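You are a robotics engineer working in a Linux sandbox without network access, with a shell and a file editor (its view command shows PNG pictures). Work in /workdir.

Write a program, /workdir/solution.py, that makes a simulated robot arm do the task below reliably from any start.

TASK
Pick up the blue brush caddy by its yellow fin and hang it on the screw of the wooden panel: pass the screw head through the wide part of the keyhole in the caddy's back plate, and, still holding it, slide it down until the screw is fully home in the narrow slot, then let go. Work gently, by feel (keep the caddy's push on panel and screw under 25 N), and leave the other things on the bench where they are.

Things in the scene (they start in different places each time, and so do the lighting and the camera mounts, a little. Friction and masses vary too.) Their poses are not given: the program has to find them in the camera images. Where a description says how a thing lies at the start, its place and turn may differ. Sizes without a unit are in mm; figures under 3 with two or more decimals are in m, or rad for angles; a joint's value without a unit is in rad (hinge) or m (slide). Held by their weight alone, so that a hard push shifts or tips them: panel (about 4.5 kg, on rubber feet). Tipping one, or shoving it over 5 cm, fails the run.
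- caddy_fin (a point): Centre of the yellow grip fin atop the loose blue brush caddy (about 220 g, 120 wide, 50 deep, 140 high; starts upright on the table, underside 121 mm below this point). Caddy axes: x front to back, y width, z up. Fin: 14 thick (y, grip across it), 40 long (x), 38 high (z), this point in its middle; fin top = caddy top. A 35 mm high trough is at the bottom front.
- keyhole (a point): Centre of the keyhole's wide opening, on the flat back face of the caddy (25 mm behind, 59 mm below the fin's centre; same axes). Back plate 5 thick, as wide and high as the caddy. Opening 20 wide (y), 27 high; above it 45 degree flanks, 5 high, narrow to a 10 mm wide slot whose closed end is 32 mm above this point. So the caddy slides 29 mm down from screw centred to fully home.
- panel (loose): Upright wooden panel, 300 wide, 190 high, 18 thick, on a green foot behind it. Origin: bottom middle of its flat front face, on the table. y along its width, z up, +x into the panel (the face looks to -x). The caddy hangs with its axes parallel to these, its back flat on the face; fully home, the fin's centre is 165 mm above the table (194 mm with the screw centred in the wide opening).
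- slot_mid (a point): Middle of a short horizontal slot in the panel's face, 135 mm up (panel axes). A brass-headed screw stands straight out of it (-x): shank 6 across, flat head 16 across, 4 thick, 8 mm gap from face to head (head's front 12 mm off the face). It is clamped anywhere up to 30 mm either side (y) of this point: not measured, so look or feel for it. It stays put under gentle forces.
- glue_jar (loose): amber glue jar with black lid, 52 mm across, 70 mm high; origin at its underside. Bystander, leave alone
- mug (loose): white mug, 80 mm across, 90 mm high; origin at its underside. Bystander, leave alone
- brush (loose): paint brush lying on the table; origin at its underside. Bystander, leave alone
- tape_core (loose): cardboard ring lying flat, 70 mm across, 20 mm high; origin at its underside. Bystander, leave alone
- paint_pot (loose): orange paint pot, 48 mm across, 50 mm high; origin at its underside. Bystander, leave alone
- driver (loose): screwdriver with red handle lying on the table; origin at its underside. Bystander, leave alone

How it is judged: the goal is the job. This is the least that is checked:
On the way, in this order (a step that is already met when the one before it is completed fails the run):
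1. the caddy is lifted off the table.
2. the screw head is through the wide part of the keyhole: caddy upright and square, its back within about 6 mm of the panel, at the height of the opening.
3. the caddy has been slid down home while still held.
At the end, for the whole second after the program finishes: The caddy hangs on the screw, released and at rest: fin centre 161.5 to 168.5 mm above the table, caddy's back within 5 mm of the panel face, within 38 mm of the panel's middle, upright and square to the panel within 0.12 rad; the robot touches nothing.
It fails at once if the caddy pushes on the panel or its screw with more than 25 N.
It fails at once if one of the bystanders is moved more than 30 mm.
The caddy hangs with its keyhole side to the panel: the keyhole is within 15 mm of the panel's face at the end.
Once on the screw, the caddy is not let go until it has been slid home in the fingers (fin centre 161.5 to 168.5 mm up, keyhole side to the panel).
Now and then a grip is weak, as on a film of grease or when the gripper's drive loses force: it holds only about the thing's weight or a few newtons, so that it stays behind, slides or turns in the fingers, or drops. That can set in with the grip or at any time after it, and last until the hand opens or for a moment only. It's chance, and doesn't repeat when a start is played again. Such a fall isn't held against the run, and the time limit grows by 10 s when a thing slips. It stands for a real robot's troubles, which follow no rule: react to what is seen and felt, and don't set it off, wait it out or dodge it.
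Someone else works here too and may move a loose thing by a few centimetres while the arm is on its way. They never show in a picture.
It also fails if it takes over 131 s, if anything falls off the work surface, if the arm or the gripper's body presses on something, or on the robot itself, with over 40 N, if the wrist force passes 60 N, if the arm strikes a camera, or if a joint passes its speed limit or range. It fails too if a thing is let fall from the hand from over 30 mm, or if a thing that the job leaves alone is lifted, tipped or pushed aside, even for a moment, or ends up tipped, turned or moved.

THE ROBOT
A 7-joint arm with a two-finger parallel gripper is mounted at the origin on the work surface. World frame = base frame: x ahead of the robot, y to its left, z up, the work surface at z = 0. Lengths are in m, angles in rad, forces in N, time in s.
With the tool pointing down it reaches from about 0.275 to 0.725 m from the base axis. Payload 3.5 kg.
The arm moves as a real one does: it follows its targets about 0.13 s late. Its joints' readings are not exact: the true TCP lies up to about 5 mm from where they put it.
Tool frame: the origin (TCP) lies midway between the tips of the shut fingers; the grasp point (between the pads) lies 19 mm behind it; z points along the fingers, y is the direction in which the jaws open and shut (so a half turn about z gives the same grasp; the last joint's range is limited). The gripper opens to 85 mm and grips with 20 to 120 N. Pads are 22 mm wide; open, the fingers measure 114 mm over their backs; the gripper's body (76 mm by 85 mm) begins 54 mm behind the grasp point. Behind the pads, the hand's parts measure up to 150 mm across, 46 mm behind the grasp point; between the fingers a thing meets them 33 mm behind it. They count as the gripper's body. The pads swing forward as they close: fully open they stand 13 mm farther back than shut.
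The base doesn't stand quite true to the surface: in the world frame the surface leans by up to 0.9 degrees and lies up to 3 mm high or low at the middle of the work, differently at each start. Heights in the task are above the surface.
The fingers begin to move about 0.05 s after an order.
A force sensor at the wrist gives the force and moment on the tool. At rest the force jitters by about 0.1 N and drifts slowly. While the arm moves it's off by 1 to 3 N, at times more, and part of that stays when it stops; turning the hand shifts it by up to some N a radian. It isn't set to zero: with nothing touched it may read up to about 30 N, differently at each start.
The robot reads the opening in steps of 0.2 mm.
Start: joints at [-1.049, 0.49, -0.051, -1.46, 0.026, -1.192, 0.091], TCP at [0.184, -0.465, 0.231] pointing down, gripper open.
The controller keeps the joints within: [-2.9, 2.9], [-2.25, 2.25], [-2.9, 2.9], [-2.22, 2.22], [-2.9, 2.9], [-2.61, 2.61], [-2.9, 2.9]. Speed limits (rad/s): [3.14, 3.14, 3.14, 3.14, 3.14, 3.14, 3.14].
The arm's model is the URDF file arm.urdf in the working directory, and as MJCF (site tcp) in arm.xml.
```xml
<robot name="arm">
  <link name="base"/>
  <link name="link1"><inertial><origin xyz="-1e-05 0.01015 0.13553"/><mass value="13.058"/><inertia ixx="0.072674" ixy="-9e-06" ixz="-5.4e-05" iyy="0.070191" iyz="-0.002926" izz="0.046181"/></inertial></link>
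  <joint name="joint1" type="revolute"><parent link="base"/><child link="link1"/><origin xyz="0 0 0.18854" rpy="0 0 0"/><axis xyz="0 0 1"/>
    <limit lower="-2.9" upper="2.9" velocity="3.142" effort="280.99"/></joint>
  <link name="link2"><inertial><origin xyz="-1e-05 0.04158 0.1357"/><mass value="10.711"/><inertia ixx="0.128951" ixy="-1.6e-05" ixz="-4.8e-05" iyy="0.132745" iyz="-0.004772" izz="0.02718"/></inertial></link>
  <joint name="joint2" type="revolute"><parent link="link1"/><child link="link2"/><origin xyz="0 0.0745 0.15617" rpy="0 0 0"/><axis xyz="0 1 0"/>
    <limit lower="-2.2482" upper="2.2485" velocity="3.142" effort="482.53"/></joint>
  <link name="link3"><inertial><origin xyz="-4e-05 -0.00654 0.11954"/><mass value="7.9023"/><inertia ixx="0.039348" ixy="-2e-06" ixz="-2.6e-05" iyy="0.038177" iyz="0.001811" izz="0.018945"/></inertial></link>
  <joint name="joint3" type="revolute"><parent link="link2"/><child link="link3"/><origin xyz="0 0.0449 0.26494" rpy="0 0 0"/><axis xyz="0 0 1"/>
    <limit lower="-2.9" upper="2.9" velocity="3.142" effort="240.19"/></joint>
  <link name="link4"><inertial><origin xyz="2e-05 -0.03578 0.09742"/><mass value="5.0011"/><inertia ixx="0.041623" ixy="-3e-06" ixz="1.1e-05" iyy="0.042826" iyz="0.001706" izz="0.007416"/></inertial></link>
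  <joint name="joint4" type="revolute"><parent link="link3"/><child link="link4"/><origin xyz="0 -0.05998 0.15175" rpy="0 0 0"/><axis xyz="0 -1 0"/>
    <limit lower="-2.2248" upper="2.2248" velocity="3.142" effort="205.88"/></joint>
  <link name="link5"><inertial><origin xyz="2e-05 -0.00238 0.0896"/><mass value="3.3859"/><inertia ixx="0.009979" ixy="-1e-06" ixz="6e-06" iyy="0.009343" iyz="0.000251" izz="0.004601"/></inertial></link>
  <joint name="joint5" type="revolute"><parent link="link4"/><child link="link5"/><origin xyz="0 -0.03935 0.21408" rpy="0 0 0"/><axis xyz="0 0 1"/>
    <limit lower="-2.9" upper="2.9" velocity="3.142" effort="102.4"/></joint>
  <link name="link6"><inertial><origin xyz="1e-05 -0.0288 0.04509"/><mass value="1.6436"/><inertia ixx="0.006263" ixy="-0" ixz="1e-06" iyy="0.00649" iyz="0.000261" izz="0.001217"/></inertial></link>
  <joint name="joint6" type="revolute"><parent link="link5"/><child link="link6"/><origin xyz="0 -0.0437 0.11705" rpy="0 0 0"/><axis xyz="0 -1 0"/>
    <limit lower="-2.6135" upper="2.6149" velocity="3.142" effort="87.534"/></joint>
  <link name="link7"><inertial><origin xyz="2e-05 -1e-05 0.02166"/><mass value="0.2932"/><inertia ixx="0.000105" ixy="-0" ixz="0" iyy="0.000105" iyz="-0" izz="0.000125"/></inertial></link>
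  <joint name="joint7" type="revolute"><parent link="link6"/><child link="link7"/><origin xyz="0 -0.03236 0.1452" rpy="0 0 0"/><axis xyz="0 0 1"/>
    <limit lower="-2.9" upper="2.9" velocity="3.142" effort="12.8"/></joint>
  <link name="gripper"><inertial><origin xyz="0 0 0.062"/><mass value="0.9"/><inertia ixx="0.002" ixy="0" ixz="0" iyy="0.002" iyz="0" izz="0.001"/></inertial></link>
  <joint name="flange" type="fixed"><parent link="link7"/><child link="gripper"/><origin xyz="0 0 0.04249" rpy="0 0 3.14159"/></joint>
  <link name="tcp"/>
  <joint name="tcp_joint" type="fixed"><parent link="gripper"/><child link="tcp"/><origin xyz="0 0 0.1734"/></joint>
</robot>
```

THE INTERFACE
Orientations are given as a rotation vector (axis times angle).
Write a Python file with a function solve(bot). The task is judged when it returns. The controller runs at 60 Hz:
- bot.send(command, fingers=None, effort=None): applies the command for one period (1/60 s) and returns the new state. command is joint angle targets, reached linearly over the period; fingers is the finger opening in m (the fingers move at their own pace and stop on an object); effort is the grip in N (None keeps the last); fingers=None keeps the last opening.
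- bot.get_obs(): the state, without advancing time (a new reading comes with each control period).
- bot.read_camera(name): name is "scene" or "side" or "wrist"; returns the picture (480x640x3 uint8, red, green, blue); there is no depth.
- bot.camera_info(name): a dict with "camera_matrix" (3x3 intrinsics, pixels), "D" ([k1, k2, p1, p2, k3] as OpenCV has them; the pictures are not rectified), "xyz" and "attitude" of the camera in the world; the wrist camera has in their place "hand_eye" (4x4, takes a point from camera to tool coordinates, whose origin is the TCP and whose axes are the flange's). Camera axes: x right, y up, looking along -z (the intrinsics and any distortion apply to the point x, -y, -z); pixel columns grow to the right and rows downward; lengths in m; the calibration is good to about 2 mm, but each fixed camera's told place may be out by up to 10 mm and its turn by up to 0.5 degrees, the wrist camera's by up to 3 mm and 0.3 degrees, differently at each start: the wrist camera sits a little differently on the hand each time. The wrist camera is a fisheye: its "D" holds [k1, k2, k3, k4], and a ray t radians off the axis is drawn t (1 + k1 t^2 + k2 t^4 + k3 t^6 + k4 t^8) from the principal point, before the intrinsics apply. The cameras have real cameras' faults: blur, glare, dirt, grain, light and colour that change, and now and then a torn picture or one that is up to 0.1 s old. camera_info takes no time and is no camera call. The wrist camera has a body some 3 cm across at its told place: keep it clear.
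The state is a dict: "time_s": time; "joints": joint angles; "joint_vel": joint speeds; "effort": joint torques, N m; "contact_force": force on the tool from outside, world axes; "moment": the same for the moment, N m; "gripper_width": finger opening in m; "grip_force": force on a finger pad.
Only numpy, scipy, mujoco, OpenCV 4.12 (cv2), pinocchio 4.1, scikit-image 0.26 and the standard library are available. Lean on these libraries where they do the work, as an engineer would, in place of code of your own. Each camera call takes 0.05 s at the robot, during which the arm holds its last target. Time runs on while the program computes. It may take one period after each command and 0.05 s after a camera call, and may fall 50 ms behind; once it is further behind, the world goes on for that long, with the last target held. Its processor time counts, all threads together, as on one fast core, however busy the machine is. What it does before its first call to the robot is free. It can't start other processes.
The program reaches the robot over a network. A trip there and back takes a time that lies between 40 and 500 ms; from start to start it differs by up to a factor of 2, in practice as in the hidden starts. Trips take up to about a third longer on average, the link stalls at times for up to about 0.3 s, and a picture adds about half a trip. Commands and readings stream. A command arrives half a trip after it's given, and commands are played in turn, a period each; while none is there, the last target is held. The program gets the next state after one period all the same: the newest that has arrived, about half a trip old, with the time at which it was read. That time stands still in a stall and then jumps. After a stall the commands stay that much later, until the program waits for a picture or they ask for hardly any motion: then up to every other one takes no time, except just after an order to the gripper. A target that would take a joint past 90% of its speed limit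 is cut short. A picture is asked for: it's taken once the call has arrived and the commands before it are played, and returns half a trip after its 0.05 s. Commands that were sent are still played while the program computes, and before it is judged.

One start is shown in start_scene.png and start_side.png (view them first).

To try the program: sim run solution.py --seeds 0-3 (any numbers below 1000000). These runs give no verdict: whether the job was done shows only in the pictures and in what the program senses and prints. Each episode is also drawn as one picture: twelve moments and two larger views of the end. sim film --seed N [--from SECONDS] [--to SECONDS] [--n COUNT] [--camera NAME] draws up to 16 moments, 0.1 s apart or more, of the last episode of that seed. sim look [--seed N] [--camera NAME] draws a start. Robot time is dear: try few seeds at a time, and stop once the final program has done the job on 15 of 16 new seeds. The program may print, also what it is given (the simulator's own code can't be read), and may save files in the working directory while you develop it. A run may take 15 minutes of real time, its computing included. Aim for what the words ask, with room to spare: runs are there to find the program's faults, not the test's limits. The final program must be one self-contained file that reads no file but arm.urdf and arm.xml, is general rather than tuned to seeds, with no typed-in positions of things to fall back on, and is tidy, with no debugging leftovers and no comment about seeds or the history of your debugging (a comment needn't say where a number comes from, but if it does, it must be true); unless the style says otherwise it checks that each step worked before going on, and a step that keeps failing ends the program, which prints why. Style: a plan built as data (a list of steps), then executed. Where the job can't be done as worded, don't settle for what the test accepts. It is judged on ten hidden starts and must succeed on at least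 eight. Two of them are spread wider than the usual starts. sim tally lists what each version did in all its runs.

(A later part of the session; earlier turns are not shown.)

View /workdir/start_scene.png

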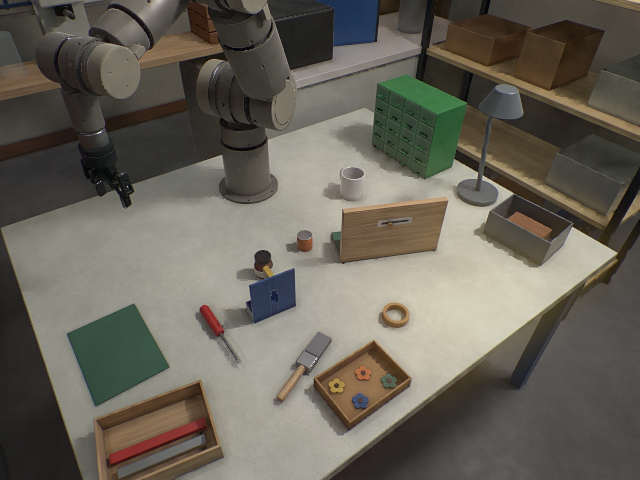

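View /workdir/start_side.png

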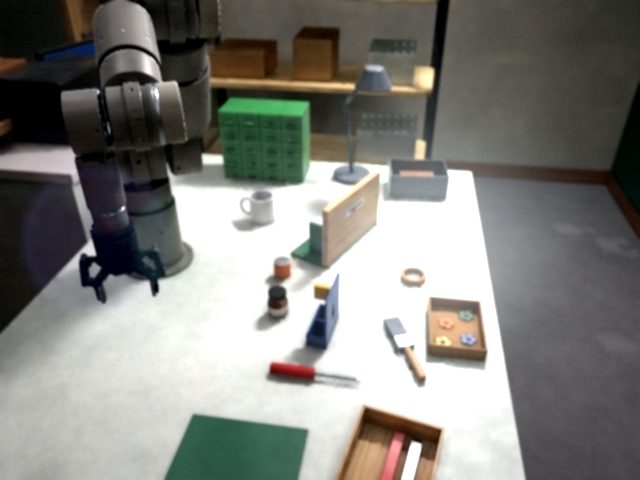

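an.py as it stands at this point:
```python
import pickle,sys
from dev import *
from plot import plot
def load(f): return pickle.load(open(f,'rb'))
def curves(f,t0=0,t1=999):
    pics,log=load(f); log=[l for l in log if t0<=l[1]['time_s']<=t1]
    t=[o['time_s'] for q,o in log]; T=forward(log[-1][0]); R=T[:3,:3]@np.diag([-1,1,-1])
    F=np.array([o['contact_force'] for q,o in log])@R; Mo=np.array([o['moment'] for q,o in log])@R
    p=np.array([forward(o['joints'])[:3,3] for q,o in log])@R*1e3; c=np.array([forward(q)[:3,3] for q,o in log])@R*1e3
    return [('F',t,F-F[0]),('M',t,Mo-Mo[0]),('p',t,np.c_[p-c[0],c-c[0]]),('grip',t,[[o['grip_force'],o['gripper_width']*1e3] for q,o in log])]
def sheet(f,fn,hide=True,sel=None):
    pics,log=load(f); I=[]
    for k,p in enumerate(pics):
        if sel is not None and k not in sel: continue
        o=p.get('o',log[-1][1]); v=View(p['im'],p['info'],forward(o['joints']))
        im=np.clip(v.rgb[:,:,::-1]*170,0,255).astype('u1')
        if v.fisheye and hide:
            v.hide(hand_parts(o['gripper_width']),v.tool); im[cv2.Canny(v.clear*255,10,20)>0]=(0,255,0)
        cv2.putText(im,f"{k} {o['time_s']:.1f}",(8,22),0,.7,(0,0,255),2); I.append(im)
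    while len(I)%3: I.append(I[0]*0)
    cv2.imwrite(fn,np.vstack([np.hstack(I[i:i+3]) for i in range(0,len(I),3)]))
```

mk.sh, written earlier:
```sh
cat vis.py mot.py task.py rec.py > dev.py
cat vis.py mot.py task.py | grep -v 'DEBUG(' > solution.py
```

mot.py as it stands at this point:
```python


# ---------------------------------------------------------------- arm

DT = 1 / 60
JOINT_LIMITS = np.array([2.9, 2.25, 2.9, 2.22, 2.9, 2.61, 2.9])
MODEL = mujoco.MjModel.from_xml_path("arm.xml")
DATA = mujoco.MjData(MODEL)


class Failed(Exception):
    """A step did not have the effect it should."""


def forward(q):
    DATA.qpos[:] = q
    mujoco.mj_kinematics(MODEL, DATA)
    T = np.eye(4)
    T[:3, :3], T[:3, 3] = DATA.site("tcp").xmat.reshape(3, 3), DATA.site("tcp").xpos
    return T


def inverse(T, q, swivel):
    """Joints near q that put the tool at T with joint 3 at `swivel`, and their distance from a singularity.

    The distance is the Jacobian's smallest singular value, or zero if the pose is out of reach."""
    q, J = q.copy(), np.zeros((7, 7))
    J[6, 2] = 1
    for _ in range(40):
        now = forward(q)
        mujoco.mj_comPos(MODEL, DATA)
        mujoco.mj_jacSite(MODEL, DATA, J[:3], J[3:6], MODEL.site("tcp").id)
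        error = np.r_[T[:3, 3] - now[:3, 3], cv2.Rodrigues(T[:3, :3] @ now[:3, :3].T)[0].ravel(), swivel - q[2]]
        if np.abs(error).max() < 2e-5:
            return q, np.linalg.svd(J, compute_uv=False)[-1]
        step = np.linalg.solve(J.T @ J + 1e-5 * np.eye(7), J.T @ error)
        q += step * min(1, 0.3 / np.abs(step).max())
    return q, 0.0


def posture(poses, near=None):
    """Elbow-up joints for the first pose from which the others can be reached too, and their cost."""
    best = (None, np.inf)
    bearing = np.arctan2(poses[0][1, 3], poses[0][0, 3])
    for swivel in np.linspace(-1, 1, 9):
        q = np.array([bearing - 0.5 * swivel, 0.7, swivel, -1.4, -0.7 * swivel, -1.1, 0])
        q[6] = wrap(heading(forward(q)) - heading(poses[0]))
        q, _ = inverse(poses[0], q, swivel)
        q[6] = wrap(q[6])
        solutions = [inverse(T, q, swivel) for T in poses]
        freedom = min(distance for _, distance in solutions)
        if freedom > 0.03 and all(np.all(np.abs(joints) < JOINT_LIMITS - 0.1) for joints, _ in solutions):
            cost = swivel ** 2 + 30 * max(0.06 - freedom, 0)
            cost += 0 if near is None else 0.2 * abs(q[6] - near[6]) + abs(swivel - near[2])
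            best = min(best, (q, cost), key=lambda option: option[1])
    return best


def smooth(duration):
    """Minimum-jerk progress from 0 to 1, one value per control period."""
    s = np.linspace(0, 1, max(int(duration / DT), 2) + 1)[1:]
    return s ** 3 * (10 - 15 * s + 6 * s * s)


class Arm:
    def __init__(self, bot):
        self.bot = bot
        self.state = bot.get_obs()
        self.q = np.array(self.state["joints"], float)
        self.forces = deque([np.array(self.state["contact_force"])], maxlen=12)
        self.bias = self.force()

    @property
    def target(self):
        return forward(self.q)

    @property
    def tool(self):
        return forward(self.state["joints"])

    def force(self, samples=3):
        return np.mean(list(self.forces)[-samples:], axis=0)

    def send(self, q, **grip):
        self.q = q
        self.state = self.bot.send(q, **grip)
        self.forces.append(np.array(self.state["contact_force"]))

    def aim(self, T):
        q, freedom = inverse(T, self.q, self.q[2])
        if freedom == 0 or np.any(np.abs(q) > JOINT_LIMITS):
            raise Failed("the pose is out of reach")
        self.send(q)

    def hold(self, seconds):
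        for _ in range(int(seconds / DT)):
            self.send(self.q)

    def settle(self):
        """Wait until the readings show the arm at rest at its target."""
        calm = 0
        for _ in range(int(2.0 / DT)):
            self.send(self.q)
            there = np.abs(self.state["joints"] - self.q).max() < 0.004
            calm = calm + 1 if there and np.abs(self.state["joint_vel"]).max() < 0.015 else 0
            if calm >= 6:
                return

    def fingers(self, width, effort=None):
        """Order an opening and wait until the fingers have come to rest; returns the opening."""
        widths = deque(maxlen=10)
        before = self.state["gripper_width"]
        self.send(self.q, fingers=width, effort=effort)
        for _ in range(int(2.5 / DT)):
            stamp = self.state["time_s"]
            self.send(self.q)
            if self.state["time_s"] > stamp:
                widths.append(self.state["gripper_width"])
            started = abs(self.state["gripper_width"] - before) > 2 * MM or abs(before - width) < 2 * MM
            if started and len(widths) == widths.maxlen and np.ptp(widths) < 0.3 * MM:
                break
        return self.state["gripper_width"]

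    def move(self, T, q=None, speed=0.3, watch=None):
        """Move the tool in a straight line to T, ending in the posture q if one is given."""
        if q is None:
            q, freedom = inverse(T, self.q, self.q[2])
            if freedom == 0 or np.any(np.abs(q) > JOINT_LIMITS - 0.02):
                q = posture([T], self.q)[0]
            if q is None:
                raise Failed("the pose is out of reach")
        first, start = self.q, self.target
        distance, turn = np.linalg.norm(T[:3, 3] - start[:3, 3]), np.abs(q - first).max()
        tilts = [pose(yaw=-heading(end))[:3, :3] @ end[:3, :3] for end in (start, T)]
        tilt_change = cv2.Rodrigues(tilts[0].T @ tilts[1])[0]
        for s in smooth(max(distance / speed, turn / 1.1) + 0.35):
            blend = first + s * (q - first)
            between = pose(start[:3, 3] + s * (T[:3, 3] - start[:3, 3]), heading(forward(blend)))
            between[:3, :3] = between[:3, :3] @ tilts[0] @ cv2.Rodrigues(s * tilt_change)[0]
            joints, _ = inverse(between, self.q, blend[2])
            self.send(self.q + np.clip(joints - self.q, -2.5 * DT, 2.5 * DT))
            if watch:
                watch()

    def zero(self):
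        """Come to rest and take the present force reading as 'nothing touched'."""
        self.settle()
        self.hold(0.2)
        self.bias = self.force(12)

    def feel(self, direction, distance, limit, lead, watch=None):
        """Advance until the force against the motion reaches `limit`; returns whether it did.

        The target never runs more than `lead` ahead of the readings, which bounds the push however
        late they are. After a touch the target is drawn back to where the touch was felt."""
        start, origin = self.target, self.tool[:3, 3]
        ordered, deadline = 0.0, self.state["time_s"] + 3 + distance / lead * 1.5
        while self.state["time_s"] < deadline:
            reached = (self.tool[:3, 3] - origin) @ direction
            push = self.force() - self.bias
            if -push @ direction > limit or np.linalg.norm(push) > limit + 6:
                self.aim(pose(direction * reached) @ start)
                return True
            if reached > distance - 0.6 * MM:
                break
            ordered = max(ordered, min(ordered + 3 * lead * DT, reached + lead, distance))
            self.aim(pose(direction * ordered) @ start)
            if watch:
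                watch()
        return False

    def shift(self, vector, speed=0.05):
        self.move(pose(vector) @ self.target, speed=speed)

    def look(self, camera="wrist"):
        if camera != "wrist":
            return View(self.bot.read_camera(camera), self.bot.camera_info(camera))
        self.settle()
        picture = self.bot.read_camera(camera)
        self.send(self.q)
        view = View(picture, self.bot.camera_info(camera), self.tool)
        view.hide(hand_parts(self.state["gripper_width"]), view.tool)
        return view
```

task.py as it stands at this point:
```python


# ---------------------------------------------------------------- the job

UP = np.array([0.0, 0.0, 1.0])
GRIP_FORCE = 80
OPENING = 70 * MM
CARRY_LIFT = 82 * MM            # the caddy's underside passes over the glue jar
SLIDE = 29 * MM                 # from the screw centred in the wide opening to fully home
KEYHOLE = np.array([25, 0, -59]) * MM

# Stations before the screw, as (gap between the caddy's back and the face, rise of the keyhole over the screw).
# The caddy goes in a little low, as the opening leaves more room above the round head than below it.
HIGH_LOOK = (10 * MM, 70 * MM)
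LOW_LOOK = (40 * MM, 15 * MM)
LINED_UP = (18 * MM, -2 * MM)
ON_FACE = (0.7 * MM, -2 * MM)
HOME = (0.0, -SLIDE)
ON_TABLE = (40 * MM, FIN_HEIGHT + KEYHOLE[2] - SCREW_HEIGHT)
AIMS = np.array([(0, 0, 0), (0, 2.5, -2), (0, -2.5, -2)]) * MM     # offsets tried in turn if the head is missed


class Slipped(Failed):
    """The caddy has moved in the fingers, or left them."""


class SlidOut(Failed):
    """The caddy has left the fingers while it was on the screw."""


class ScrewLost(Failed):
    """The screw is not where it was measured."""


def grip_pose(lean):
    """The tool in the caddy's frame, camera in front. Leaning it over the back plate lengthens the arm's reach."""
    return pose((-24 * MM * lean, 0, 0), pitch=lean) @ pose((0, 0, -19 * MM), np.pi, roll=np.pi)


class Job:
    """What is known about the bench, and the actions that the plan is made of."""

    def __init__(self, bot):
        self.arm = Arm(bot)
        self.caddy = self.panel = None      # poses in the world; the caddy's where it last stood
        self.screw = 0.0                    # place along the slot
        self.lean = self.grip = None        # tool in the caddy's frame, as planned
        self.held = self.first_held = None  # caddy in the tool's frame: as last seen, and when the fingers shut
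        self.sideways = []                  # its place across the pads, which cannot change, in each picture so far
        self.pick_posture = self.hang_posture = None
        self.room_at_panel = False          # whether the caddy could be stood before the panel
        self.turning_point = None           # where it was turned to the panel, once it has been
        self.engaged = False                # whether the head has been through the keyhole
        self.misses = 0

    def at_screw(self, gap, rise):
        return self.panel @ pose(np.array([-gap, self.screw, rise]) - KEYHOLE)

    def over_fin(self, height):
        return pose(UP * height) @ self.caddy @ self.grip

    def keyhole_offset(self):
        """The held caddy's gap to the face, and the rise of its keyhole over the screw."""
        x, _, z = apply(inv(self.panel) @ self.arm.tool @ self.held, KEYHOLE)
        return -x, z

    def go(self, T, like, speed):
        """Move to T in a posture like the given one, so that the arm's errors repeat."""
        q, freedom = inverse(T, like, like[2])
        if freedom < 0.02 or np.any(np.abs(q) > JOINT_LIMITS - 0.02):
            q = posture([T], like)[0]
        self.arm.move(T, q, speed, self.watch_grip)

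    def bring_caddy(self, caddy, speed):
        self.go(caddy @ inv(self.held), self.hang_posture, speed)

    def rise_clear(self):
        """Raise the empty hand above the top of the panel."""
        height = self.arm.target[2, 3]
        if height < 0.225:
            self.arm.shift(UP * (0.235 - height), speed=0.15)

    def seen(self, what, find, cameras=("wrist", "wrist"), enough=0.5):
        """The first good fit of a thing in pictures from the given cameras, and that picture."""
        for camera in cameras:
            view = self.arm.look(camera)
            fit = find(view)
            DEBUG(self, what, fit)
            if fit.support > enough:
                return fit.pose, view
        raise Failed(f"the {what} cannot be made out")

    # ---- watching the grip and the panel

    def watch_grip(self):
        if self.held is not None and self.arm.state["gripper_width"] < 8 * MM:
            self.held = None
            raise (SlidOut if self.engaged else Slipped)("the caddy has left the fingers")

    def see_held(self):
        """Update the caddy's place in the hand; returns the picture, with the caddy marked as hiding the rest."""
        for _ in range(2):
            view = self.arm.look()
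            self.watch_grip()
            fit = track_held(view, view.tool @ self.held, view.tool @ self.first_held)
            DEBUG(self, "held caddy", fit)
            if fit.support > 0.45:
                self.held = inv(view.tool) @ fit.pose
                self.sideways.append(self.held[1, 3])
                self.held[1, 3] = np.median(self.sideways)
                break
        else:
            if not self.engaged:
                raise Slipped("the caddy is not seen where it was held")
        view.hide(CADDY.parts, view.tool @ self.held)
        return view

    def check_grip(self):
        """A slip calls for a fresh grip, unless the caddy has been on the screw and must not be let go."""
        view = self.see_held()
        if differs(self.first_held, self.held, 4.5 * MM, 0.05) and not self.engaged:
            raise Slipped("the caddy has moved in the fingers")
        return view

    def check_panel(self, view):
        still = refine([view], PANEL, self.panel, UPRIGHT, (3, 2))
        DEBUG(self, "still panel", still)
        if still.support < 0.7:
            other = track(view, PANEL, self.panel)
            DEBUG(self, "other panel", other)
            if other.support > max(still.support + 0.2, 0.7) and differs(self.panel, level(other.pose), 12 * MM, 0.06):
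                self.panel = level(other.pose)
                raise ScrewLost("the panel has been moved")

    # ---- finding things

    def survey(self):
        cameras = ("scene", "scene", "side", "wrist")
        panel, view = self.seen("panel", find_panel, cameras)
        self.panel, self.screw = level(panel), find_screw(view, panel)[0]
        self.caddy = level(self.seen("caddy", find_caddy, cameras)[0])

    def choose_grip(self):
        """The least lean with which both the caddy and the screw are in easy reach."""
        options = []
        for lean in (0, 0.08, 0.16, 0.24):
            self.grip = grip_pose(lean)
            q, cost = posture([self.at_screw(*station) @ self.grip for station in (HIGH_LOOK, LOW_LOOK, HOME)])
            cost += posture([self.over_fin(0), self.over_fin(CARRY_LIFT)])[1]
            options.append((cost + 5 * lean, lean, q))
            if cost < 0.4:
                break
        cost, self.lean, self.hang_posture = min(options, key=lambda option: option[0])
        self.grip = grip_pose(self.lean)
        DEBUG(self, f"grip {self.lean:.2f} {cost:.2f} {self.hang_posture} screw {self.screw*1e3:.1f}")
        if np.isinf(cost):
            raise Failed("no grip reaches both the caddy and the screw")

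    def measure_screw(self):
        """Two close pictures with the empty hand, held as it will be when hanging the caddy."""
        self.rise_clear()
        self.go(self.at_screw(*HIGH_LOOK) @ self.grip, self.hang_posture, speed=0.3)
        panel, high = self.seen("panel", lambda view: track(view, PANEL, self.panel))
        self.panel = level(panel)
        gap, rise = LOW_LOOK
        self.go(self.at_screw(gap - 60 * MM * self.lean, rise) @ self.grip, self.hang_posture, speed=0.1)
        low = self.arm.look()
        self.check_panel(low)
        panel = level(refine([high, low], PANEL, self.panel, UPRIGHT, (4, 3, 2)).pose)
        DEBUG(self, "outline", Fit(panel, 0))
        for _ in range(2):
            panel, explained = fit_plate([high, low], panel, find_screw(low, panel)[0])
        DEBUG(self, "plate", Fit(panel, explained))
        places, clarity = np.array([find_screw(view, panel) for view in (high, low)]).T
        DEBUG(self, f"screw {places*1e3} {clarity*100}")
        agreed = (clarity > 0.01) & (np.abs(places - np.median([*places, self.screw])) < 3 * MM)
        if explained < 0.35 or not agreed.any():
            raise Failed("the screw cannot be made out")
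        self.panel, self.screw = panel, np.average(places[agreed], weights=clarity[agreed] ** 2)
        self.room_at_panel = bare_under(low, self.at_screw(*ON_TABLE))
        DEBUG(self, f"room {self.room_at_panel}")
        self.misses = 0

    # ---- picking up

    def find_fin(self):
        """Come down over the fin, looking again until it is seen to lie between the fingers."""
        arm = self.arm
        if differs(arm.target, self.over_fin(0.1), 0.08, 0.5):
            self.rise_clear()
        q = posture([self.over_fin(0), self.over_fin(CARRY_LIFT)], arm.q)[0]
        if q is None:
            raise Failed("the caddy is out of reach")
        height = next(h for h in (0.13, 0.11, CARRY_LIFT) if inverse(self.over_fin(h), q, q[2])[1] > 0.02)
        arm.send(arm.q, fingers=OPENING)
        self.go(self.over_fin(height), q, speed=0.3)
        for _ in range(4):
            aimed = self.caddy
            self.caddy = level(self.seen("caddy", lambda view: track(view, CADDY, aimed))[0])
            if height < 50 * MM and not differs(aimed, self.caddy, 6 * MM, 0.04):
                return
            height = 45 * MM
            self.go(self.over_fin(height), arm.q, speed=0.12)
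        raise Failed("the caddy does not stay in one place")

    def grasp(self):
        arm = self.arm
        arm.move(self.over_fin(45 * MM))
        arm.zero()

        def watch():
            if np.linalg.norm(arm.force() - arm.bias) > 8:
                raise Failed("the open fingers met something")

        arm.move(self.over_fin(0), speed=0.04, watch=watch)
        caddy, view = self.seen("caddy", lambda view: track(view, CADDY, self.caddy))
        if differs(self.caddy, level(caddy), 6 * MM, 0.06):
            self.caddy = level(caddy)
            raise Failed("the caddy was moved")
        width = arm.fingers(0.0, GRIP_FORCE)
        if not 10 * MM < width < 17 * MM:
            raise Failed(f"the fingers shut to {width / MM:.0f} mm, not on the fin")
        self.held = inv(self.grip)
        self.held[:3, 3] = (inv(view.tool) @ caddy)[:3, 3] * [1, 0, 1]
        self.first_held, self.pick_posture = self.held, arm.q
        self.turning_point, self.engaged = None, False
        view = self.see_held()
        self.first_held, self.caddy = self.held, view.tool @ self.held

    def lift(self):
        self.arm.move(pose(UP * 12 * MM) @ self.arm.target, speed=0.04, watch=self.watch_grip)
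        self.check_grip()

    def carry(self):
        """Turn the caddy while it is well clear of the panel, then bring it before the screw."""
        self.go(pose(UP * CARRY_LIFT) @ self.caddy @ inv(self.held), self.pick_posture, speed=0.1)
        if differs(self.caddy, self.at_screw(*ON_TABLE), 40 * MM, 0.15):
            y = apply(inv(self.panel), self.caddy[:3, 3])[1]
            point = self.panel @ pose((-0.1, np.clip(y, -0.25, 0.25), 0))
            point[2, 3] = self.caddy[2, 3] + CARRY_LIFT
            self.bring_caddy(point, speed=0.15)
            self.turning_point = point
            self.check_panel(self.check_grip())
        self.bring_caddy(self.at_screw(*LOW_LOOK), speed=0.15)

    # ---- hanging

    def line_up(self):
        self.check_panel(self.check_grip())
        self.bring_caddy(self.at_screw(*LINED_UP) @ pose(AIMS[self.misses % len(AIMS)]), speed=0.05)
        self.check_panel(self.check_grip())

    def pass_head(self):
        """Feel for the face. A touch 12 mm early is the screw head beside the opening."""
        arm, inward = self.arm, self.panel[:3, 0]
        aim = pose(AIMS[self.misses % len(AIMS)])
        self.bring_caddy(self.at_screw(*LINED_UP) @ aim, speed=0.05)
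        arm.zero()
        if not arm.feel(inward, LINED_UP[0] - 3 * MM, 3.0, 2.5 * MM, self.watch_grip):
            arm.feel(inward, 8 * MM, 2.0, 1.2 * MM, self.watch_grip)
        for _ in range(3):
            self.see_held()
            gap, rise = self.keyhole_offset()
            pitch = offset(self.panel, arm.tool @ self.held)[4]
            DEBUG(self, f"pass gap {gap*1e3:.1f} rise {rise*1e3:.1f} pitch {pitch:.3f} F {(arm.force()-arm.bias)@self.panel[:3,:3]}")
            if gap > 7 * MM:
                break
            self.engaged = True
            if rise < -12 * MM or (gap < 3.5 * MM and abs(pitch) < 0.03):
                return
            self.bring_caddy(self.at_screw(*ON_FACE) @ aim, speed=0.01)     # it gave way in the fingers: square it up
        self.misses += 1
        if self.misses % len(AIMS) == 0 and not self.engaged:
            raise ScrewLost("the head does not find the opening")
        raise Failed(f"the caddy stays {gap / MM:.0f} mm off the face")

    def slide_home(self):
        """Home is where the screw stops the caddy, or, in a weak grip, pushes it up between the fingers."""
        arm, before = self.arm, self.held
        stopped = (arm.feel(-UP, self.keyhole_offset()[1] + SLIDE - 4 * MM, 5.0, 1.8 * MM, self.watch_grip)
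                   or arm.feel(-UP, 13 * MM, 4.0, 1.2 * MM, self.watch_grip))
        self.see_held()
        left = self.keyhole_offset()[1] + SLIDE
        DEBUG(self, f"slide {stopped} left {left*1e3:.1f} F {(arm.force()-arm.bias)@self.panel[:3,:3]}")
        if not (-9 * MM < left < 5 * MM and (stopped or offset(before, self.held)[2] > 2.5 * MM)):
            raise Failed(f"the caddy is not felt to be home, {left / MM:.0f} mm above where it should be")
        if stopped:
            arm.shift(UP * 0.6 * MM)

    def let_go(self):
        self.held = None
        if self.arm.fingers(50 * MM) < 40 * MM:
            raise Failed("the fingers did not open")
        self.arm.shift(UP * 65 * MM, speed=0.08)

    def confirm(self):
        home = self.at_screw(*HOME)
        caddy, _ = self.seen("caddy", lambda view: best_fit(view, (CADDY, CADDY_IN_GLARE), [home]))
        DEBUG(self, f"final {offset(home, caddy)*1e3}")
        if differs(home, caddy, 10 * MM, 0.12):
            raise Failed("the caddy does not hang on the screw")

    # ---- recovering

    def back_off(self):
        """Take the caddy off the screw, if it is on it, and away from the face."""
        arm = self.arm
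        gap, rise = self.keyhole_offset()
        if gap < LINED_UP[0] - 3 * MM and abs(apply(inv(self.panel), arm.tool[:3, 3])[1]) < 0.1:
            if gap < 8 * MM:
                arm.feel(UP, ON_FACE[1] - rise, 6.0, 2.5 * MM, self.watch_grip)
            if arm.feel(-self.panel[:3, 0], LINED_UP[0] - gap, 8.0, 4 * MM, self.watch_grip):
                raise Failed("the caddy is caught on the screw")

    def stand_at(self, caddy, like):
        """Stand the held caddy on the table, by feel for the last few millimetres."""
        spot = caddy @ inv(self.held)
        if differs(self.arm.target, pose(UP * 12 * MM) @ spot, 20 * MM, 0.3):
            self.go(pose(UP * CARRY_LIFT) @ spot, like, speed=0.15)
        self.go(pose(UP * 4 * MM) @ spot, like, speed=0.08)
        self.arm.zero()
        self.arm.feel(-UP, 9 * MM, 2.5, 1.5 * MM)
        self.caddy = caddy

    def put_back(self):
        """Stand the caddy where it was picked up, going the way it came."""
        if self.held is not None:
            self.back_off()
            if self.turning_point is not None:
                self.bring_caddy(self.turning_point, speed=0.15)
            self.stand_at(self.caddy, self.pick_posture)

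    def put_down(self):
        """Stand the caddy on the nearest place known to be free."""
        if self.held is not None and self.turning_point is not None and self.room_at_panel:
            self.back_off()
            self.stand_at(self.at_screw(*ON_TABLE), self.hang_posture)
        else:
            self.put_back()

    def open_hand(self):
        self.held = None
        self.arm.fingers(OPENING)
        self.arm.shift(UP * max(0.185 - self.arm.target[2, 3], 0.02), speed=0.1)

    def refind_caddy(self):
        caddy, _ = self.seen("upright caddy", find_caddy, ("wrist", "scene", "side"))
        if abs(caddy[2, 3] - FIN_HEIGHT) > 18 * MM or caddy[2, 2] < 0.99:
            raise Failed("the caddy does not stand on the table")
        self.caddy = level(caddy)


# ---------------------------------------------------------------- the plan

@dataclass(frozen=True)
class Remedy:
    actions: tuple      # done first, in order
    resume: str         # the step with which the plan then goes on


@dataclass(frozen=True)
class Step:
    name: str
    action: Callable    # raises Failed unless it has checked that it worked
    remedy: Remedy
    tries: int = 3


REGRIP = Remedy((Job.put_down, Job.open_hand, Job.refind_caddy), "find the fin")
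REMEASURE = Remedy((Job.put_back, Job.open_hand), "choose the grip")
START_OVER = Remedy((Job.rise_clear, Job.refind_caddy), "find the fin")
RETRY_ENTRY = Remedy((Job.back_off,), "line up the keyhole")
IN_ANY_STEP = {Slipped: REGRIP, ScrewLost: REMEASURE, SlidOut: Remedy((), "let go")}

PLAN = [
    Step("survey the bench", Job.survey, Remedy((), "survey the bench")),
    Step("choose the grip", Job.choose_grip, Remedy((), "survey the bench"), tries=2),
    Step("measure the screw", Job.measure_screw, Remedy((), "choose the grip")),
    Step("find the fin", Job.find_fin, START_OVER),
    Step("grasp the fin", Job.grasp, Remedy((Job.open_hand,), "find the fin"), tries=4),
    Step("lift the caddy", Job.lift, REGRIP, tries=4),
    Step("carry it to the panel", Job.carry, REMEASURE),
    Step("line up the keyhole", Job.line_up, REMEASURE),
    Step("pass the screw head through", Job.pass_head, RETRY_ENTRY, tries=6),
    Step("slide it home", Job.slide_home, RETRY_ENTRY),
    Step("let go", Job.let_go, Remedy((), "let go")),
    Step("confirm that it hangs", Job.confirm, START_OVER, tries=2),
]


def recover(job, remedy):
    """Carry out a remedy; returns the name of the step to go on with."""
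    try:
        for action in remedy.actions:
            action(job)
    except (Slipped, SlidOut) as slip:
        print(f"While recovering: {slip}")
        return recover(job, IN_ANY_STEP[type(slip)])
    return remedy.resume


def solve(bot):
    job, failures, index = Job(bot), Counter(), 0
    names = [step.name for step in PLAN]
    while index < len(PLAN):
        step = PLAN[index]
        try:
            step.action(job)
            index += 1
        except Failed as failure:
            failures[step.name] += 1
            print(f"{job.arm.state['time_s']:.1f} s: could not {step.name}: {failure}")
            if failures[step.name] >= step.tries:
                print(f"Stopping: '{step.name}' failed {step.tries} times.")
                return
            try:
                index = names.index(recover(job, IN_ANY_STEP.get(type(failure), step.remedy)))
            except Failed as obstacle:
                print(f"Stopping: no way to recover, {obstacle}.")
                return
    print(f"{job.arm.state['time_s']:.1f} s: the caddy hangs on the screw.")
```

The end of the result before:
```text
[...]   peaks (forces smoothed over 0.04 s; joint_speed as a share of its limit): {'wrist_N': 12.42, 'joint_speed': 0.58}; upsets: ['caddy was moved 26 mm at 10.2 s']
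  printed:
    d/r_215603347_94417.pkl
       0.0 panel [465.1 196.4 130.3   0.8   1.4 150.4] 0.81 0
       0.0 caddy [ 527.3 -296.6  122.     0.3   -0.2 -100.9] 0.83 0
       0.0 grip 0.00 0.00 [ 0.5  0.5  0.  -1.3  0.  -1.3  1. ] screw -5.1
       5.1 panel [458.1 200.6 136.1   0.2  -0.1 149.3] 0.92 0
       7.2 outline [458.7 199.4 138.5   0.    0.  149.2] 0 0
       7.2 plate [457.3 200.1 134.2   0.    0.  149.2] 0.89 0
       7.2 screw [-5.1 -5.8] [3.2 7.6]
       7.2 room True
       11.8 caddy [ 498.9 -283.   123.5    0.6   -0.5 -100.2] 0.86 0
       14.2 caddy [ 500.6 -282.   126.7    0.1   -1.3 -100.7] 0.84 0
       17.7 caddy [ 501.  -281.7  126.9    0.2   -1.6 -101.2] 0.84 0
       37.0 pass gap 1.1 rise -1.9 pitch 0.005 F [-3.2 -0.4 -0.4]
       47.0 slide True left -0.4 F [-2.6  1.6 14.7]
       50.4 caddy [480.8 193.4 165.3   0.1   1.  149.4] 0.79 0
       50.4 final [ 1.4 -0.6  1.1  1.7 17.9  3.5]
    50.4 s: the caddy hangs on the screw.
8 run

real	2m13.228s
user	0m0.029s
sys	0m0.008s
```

```bash
cd /workdir; sed -n '/^seed 15: /,/^seed 16: /p' o2.txt | grep held; python - <<'E'
from an import *
def c2(f,a,b):
    C=curves(f,a,b); p=C[2][2]; return [C[0],C[2],('cmd-meas',C[2][1],p[:,3:]-p[:,:3])]
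plot(c2('d/r_215523986_43990.pkl',33,84)+c2('d/r_215523964_28816.pkl',31,57),'m1.png')
E
```

View /workdir/m1.png

```text
       20.0 held caddy [-0.7 -2.9 -1.   0.   0.   0. ] 0.84 79
       21.8 held caddy [ -0.7  -3.1 -12.6  -0.1   1.5   0. ] 0.86 22
       38.6 held caddy [-0.7 -3.  -1.8  0.  -0.1  0.1] 0.84 79
       40.5 held caddy [-0.7 -3.1 -1.4  0.  -0.   0.2] 0.85 78
       45.6 held caddy [-0.5 -3.  -0.8 -0.1  0.3  0.1] 0.93 78
       48.7 held caddy [-0.1 -3.  -1.2 -0.1  0.5  0.2] 0.91 78
       50.5 held caddy [ 0.2 -3.1 -1.7 -0.   0.6  0.2] 0.91 78
       59.2 held caddy [ 0.5 -3.3 -2.4  0.   0.8  0.1] 0.91 78
       68.3 held caddy [ 0.8 -3.3 -2.5  0.1  0.6  0.2] 0.92 80
```

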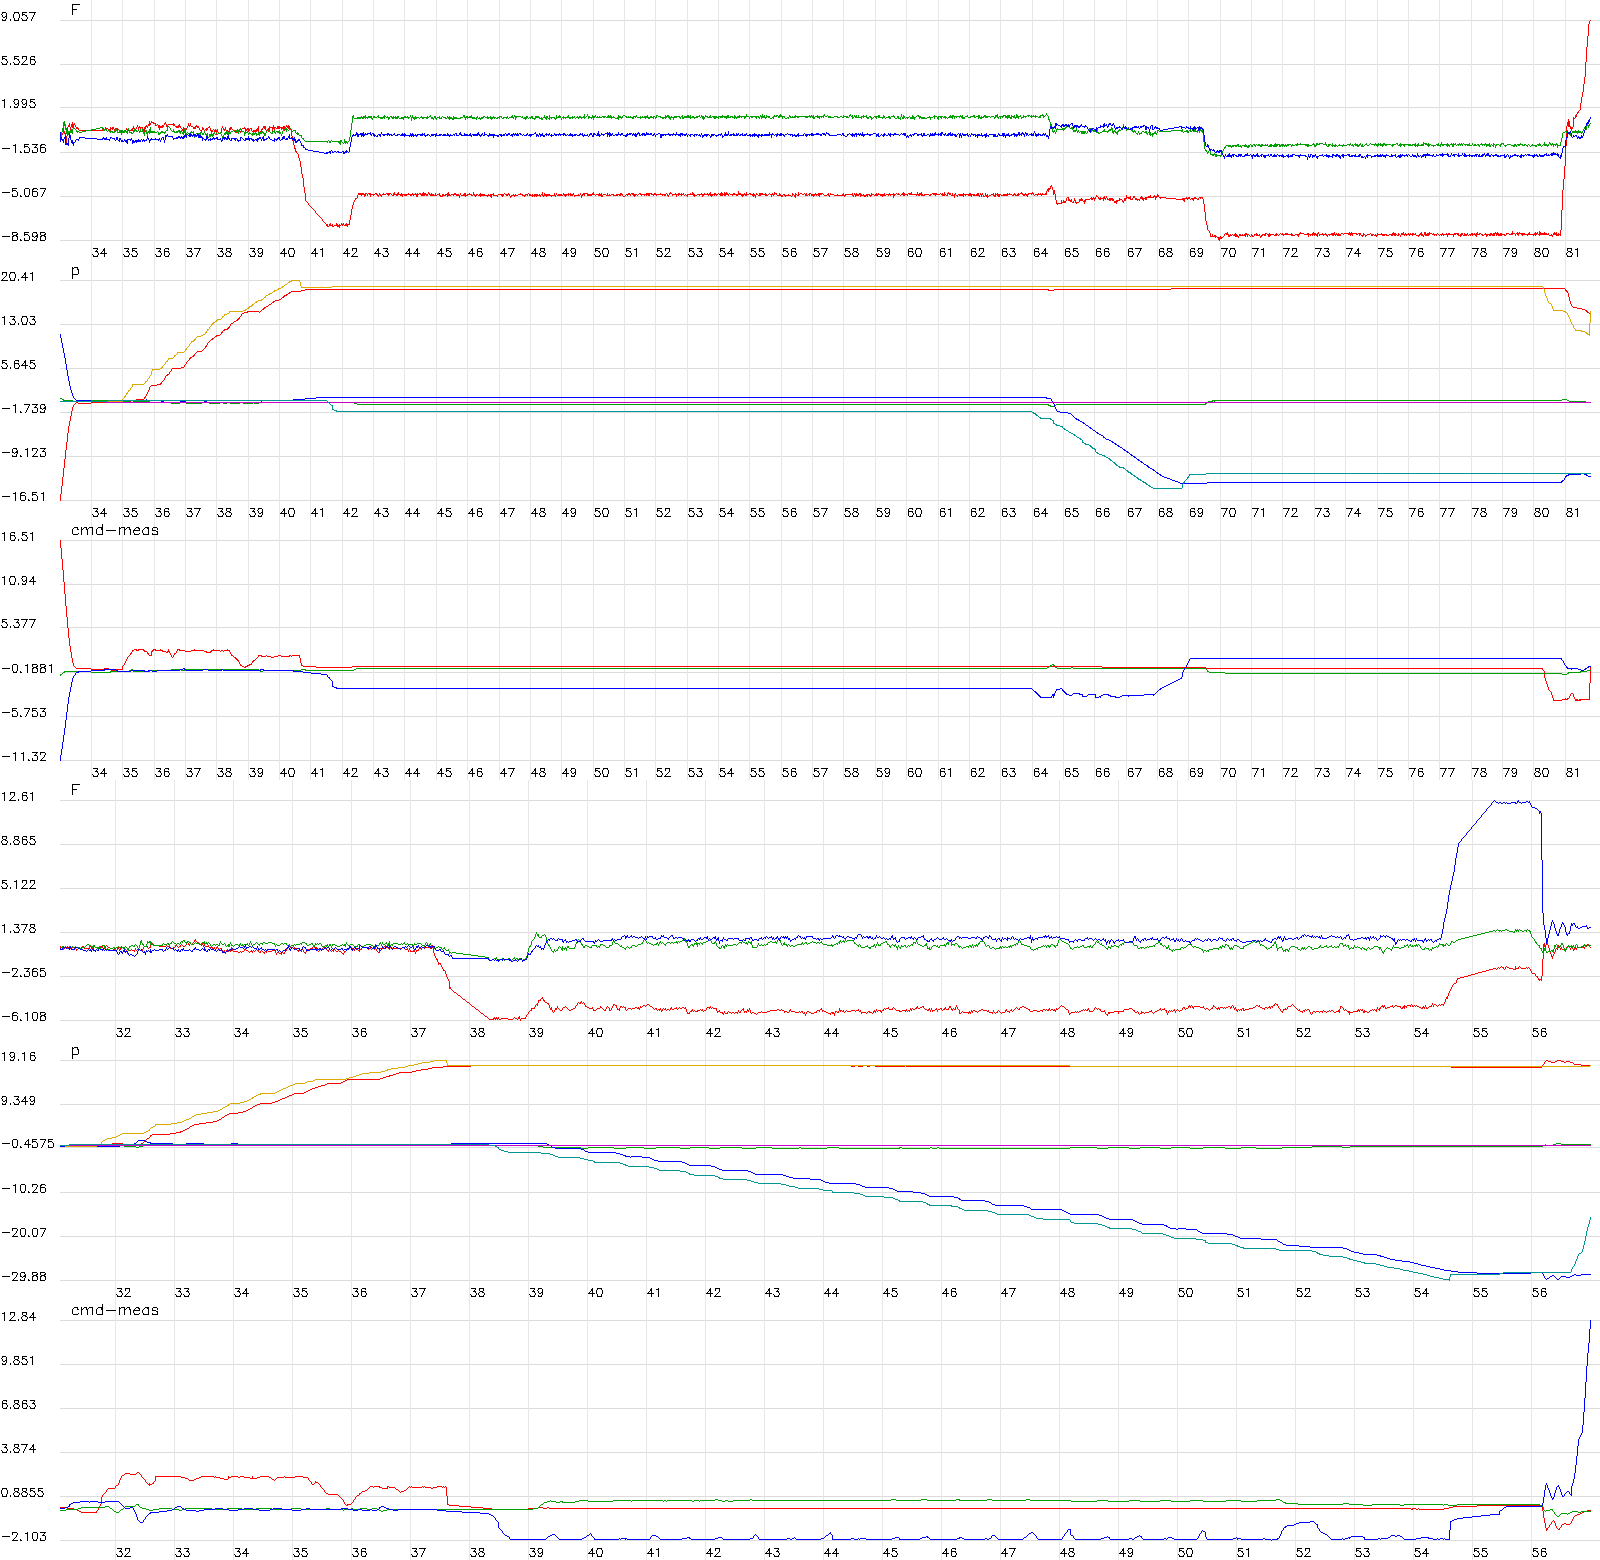

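```bash
cd /workdir; python - <<'E'
def rep(s,a,b,n=1):
    assert s.count(a)>=1,a
    return s.replace(a,b)
s=open('mot.py').read()
s=rep(s,'''        The target never runs more than `lead` ahead of the readings, which bounds the push however
        late they are. After a touch the target is drawn back to where the touch was felt."""''','''        Once the target is `lead` ahead of the readings it only creeps, which bounds the push however late
        they are and still frees a sticking joint. After a touch it is drawn back to where that was felt."""''')
s=rep(s,'''            if reached > distance - 0.6 * MM:
                break
            ordered = max(ordered, min(ordered + 3 * lead * DT, reached + lead, distance))
''','''            if reached > distance - 0.6 * MM:
                break
            speed = 3 * lead if ordered < min(reached + lead, distance) else CREEP
            ordered = min(ordered + speed * DT, max(ordered, reached + lead + 3 * MM))
''')
s=rep(s,"JOINT_LIMITS =","CREEP = 0.7 * MM    # per second\nJOINT_LIMITS =")
open('mot.py','w').write(s)
s=open('task.py').read()
s=rep(s,'''        if not arm.feel(inward, LINED_UP[0] - 3 * MM, 3.0, 2.5 * MM, self.watch_grip):
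            arm.feel(inward, 8 * MM, 2.0, 1.2 * MM, self.watch_grip)
''','''        if (arm.feel(inward, LINED_UP[0] - 3 * MM, 3.0, 2.2 * MM, self.watch_grip)
                or arm.feel(inward, 7 * MM, 2.0, 1.0 * MM, self.watch_grip)):
            arm.shift(-inward * 0.9 * MM)
''')
s=rep(s,"5.0, 1.8 * MM","5.0, 1.6 * MM"); s=rep(s,"4.0, 1.2 * MM","4.0, 0.9 * MM")
s=rep(s,'''        if differs(self.first_held, self.held, 4.5 * MM, 0.05) and not self.engaged:
            raise Slipped("the caddy has moved in the fingers")
''','''        if not self.engaged:
            if differs(self.first_held, self.held, 4.5 * MM, 0.05):
                raise Slipped("the caddy has moved in the fingers")
            if self.arm.state["grip_force"] < 0.5 * GRIP_FORCE:
                raise Slipped("the grip has lost its force")
''')
s=rep(s,'''    """The caddy has moved in the fingers, or left them."""''','''    """The grip has given way, or is about to."""''')
open('task.py','w').write(s)
E
sh mk.sh
cat > inj.py <<'E'
_once=set()
def _first(k):
    if k in _once: return False
    _once.add(k); return True
_ms,_lu,_cp=Job.measure_screw,Job.line_up,Job.check_panel
def ms(j):
    _ms(j)
    if 'miss' in MODE and _first('miss'): j.screw+=5.0*MM
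    if 'far' in MODE and _first('far'): j.screw-=9*MM
def lu(j):
    if 'slip' in MODE and _first('slip'): raise Slipped('INJECTED')
    if 'drop' in MODE and _first('drop'):
        j.arm.fingers(.017); j.arm.hold(.5); j.arm.fingers(0.)
    if 'moved' in MODE and _first('moved'): j.panel=j.panel@pose((0,.02,0),.05)
    _lu(j)
for i,s in enumerate(PLAN):
    if s.action is _ms: PLAN[i]=Step(s.name,ms,s.remedy,s.tries)
    if s.action is _lu: PLAN[i]=Step(s.name,lu,s.remedy,s.tries)
E
for m in miss slip drop moved; do (cat dev.py; echo "MODE='$m'"; cat inj.py) > dev_$m.py; done
python -c "
from an import *
C=curves('d/r_215523822_18935.pkl',18,27); t=np.array(C[3][1]); print(np.c_[t,C[3][2]][::12].round(2).tolist())"
mv d/r_* old/
sim run dev_miss.py --seeds 9 > i1.txt; sim run dev_slip.py --seeds 21 > i2.txt; sim run dev_drop.py --seeds 22 > i3.txt; sim run dev_moved.py --seeds 23 > i4.txt; cat i?.txt | grep -v "held caddy\|still panel\|outline\|plate"
```

```text
[[18.3, 0.0, 70.08], [18.68, 0.0, 70.08], [18.93, 0.0, 67.67], [19.08, 0.0, 45.77], [19.32, 77.85, 12.92], [19.52, 78.75, 12.92], [20.21, 29.53, 13.58], [20.4, 22.82, 13.8], [20.61, 22.82, 13.8], [20.81, 21.18, 13.8], [21.02, 18.28, 13.58], [21.13, 22.21, 13.58], [22.02, 22.22, 13.58], [22.27, 22.23, 13.58], [22.47, 22.22, 13.58], [22.68, 22.22, 13.58], [22.8, 22.39, 13.58], [23.04, 22.6, 13.58], [23.26, 22.67, 13.58], [23.48, 22.7, 13.58], [23.63, 22.76, 13.58], [23.82, 23.37, 13.58], [24.08, 24.09, 13.58], [24.28, 24.58, 13.58], [24.46, 25.2, 13.58], [24.68, 22.88, 13.58], [24.8, 22.82, 13.58], [25.04, 22.82, 13.58], [25.26, 22.82, 13.58], [25.47, 22.82, 13.58], [25.66, 22.82, 13.58], [25.87, 22.82, 13.58], [26.0, 22.82, 13.58], [26.28, 0.0, 46.87], [26.48, 0.0, 69.86], [26.68, 0.0, 70.08], [26.88, 0.0, 70.08]]
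seed 9: stopped at 141.01 s: out of time (141.01 s, 4.29 s of it while the program computed)
  peaks (forces smoothed over 0.04 s; joint_speed as a share of its limit): {'wrist_N': 13.08, 'joint_speed': 0.53}; upsets: ['caddy was moved 22 mm at 13.5 s']
  printed:
    d/r_215688468_43990.pkl
       0.0 panel [492.9 319.  133.1   0.8   0.6 159.8] 0.87 0
       0.0 caddy [ 558.7 -100.9  121.     0.3   -0.  -145.7] 0.95 0
       0.0 grip 0.00 0.00 [ 0.6  0.7  0.  -1.  -0.  -1.4  1. ] screw 13.4
       5.9 panel [501.9 308.2 135.8   0.6  -0.9 158.2] 0.79 0
       8.3 screw [12.3 12.7] [3.5 5.4]
       8.3 room True
       12.4 caddy [ 562.7 -110.9  116.9    0.4   -0.3 -145.9] 1.0 0
       14.9 caddy [ 543.2 -121.8  120.4    0.3   -0.  -146. ] 0.93 0
       17.0 caddy [ 544.1 -121.4  121.     0.3   -0.1 -145.9] 0.92 0
       21.1 caddy [ 543.7 -121.5  120.4    0.2   -0.2 -146. ] 0.91 0
       42.4 pass gap 12.5 rise -6.1 pitch 0.103 F [0.2 0.1 0.1]
    42.4 s: could not pass the screw head through: the caddy stays 12 mm off the face
    44.6 s: could not line up the keyhole: the caddy has moved in the fingers
       52.9 upright caddy [556.3 267.3 119.5   0.6  -0.6 157.7] 0.82 0
       55.0 caddy [557.2 266.9 123.6   0.9  -2.4 158.1] 0.81 0
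       57.5 caddy [556.4 267.1 119.6   0.5  -1.8 157.6] 0.67 0
       61.5 caddy [551.3 269.3 120.7   0.4  -1.  157.2] 0.62 0
       75.8 pass gap 11.3 rise -4.4 pitch -0.002 F [-1.  -0.2  0.2]
    75.8 s: could not pass the screw head through: the caddy stays 11 mm off the face
       84.5 pass gap 11.1 rise -3.9 pitch 0.001 F [-0.2 -0.7 -0.1]
    84.5 s: could not pass the screw head through: the head does not find the opening
       92.7 grip 0.00 0.00 [ 0.6  0.7  0.  -1.1 -0.  -1.4  1. ] screw 17.6
       95.3 panel [501.6 308.1 134.5   0.5  -0.4 158.2] 0.7 0
       97.7 other panel [490.1 343.8 134.6   0.2  -0.3 157.6] 0.59 0
       97.7 screw [-33.5   0.6] [0.9 0.7]
    97.7 s: could not measure the screw: the screw cannot be made out
       97.7 grip 0.00 0.00 [ 0.6  0.7  0.  -1.  -0.  -1.4  1. ] screw 17.6
       101.0 panel [501.6 307.8 134.3   0.5  -0.3 158.2] 0.71 0
       103.5 other panel [490.1 344.7 134.2   0.2  -0.3 157.6] 0.6 0
       103.5 screw [-33.9   1.6] [0.2 1.4]
       103.5 room False
       106.0 caddy [558.1 267.2 123.8   0.9  -2.3 158.1] 0.83 0
       108.3 caddy [556.8 267.3 118.6   0.6  -0.9 158. ] 0.78 0
       112.7 caddy [552.3 269.  120.9   0.4  -1.  157.5] 0.62 0
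       119.8 other panel [506.6 290.7 162.8   0.4  -0.5 158.1] 0.38 66
       122.3 other panel [469.2 307.4 161.8   0.6  -0.4 141.5] 0.52 66
       130.9 pass gap -4.7 rise -2.4 pitch 0.000 F [-0.1  0.3 -0.3]
seed 9 drawn, picture: /workdir/pics/film_26_9.png
1 run
seed 21: ran (66.44 s, 1.27 s of it while the program computed)
  peaks (forces smoothed over 0.04 s; joint_speed as a share of its limit): {'wrist_N': 10.31, 'joint_speed': 0.48}
  printed:
    d/r_215831440_55127.pkl
       0.0 panel [0. 0. 0. 0. 0. 0.] 0.0 0
       0.0 panel [0. 0. 0. 0. 0. 0.] 0.0 0
       0.0 panel [622.5  95.3 134.    1.8  -0.2 136.7] 0.81 0
       0.0 caddy [ 539.7 -302.8  121.6   -0.3    0.1   46.8] 1.0 0
       0.0 grip 0.00 0.00 [ 0.2  0.8  0.  -0.8 -0.  -1.5  0.9] screw 10.7
       5.5 panel [627.  106.9 132.4   0.9   0.3 134.5] 0.92 0
       7.3 screw [8.  7.9] [6.6 8.6]
       7.3 room True
       10.8 caddy [ 544.6 -309.3  125.5    0.8   -2.1   46.7] 0.79 0
       12.9 caddy [ 544.3 -309.2  127.5    0.3    0.5   46.5] 0.88 0
       15.9 caddy [ 547.1 -307.1  123.5    0.7   -2.2   46.7] 0.64 0
    24.6 s: could not line up the keyhole: INJECTED
       31.6 upright caddy [668.7  53.9 120.8   1.2   0.1 133.9] 0.93 0
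       33.4 caddy [668.7  53.9 120.3   1.4   0.2 134. ] 0.93 0
       35.3 caddy [668.6  54.  120.9   1.2   0.1 133.9] 0.89 0
       38.3 caddy [668.3  54.6 119.7   1.2   0.1 133.8] 0.89 0
       52.6 pass gap 0.1 rise -2.0 pitch 0.001 F [-4.   0.  -0.2]
       61.6 slide True left -2.1 F [1.3 0.9 8.5]
       64.8 caddy [641.4  81.6 165.3   0.2  -1.2 134.6] 0.86 0
       64.8 final [ -1.7  -1.1  -1.1   3.4 -20.3  14.6]
    64.8 s: the caddy hangs on the screw.
seed 21 drawn, picture: /workdir/pics/film_27_21.png
1 run
seed 22: ran (76.39 s, 1.3 s of it while the program computed)
  peaks (forces smoothed over 0.04 s; joint_speed as a share of its limit): {'wrist_N': 9.83, 'joint_speed': 0.53}
  printed:
    d/r_215898774_36307.pkl
       0.0 panel [594.6 163.3 130.    0.9   0.8 154.8] 0.96 0
       0.0 caddy [ 543.8 -221.2  120.     0.     0.1   46.5] 1.0 0
       0.0 grip 0.00 0.00 [ 0.3  0.8  0.  -0.8 -0.  -1.5  0.8] screw -1.6
       5.4 panel [601.6 155.  129.1   0.7   0.5 154.1] 0.89 0
       7.6 screw [-1.8 -2. ] [5.9 9.4]
       7.6 room True
       11.3 caddy [ 552.1 -228.9  120.7    0.5   -2.3   46.3] 0.81 0
       13.4 caddy [ 551.9 -228.6  120.5    0.5   -2.9   46.8] 0.68 0
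       17.0 caddy [ 552.6 -228.3  118.3    0.2   -0.4   45.9] 0.83 0
    29.4 s: could not line up the keyhole: the caddy has left the fingers
       32.1 upright caddy [690.  165.2 118.3   0.8   0.2 145.8] 0.98 0
       34.2 caddy [689.7 165.5 116.9   0.9   0.4 145.7] 0.94 0
       36.3 caddy [689.1 165.9 116.3   0.8   0.4 145.6] 0.92 0
       39.8 caddy [689.  165.9 116.2   0.6   0.2 145.5] 0.91 0
       58.5 pass gap -0.8 rise -2.1 pitch 0.001 F [-2.9 -0.5  0.9]
       71.3 slide True left -2.9 F [ 2.4  0.9 12.7]
       74.7 caddy [626.8 145.7 162.3   0.2  -0.5 154.2] 0.85 0
       74.7 final [-0.4 -0.7 -1.3  4.1 -8.9 10.3]
    74.7 s: the caddy hangs on the screw.
seed 22 drawn, picture: /workdir/pics/film_28_22.png
1 run
seed 23: ran (76.98 s, 1.13 s of it while the program computed)
  peaks (forces smoothed over 0.04 s; joint_speed as a share of its limit): {'wrist_N': 10.99, 'joint_speed': 0.5}; upsets: ['caddy was moved 27 mm at 8.6 s']
  printed:
    d/r_215968298_114963.pkl
       0.0 panel [485.8 227.5 129.    0.2   1.3 135.7] 0.99 0
       0.0 caddy [ 569.1 -165.5  122.3   -0.5   -0.5   22.3] 1.0 0
       0.0 grip 0.00 0.00 [ 0.5  0.6  0.  -1.3  0.  -1.3  1.2] screw 10.5
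       4.6 panel [489.9 218.3 131.5  -0.2   1.1 135.1] 0.83 0
       6.4 screw [9.4 9.7] [2.4 5.5]
       6.4 room True
       9.9 caddy [ 596.8 -158.4  127.8   -0.5   -1.1   22.5] 0.78 0
       12.0 caddy [ 595.9 -158.   129.2   -0.4   -0.6   22.3] 0.84 0
       15.2 caddy [ 596.2 -157.8  128.    -0.4   -0.6   22. ] 0.83 0
       24.5 other panel [492.5 216.6 130.7   0.2   0.3 135.2] 0.91 78
    24.5 s: could not line up the keyhole: the panel has been moved
       33.3 grip 0.00 0.00 [ 0.5  0.6  0.  -1.3 -0.  -1.3  1.2] screw 9.7
       36.5 panel [489.9 218.9 132.    0.1   1.1 135.1] 0.9 0
       38.4 screw [9.6 9.6] [2.5 5.3]
       38.4 room True
       42.1 caddy [ 597.7 -159.2  128.2   -0.4   -0.4   22.5] 0.86 0
       44.0 caddy [ 597.  -158.7  129.4   -0.5   -0.7   22.2] 0.86 0
       47.3 caddy [ 597.8 -158.5  127.6   -0.5   -0.6   21.9] 0.82 0
       64.4 pass gap 0.6 rise -2.2 pitch 0.006 F [-3.3 -0.  -0.3]
       72.3 slide True left -1.6 F [-1.   1.7  9.5]
       75.4 caddy [504.4 192.6 169.3  -0.   -0.  135.4] 0.84 0
       75.4 final [-1.1 -0.6  0.4 -0.2 -0.4  7.5]
    75.4 s: the caddy hangs on the screw.
seed 23 drawn, picture: /workdir/pics/film_29_23.png
1 run
```

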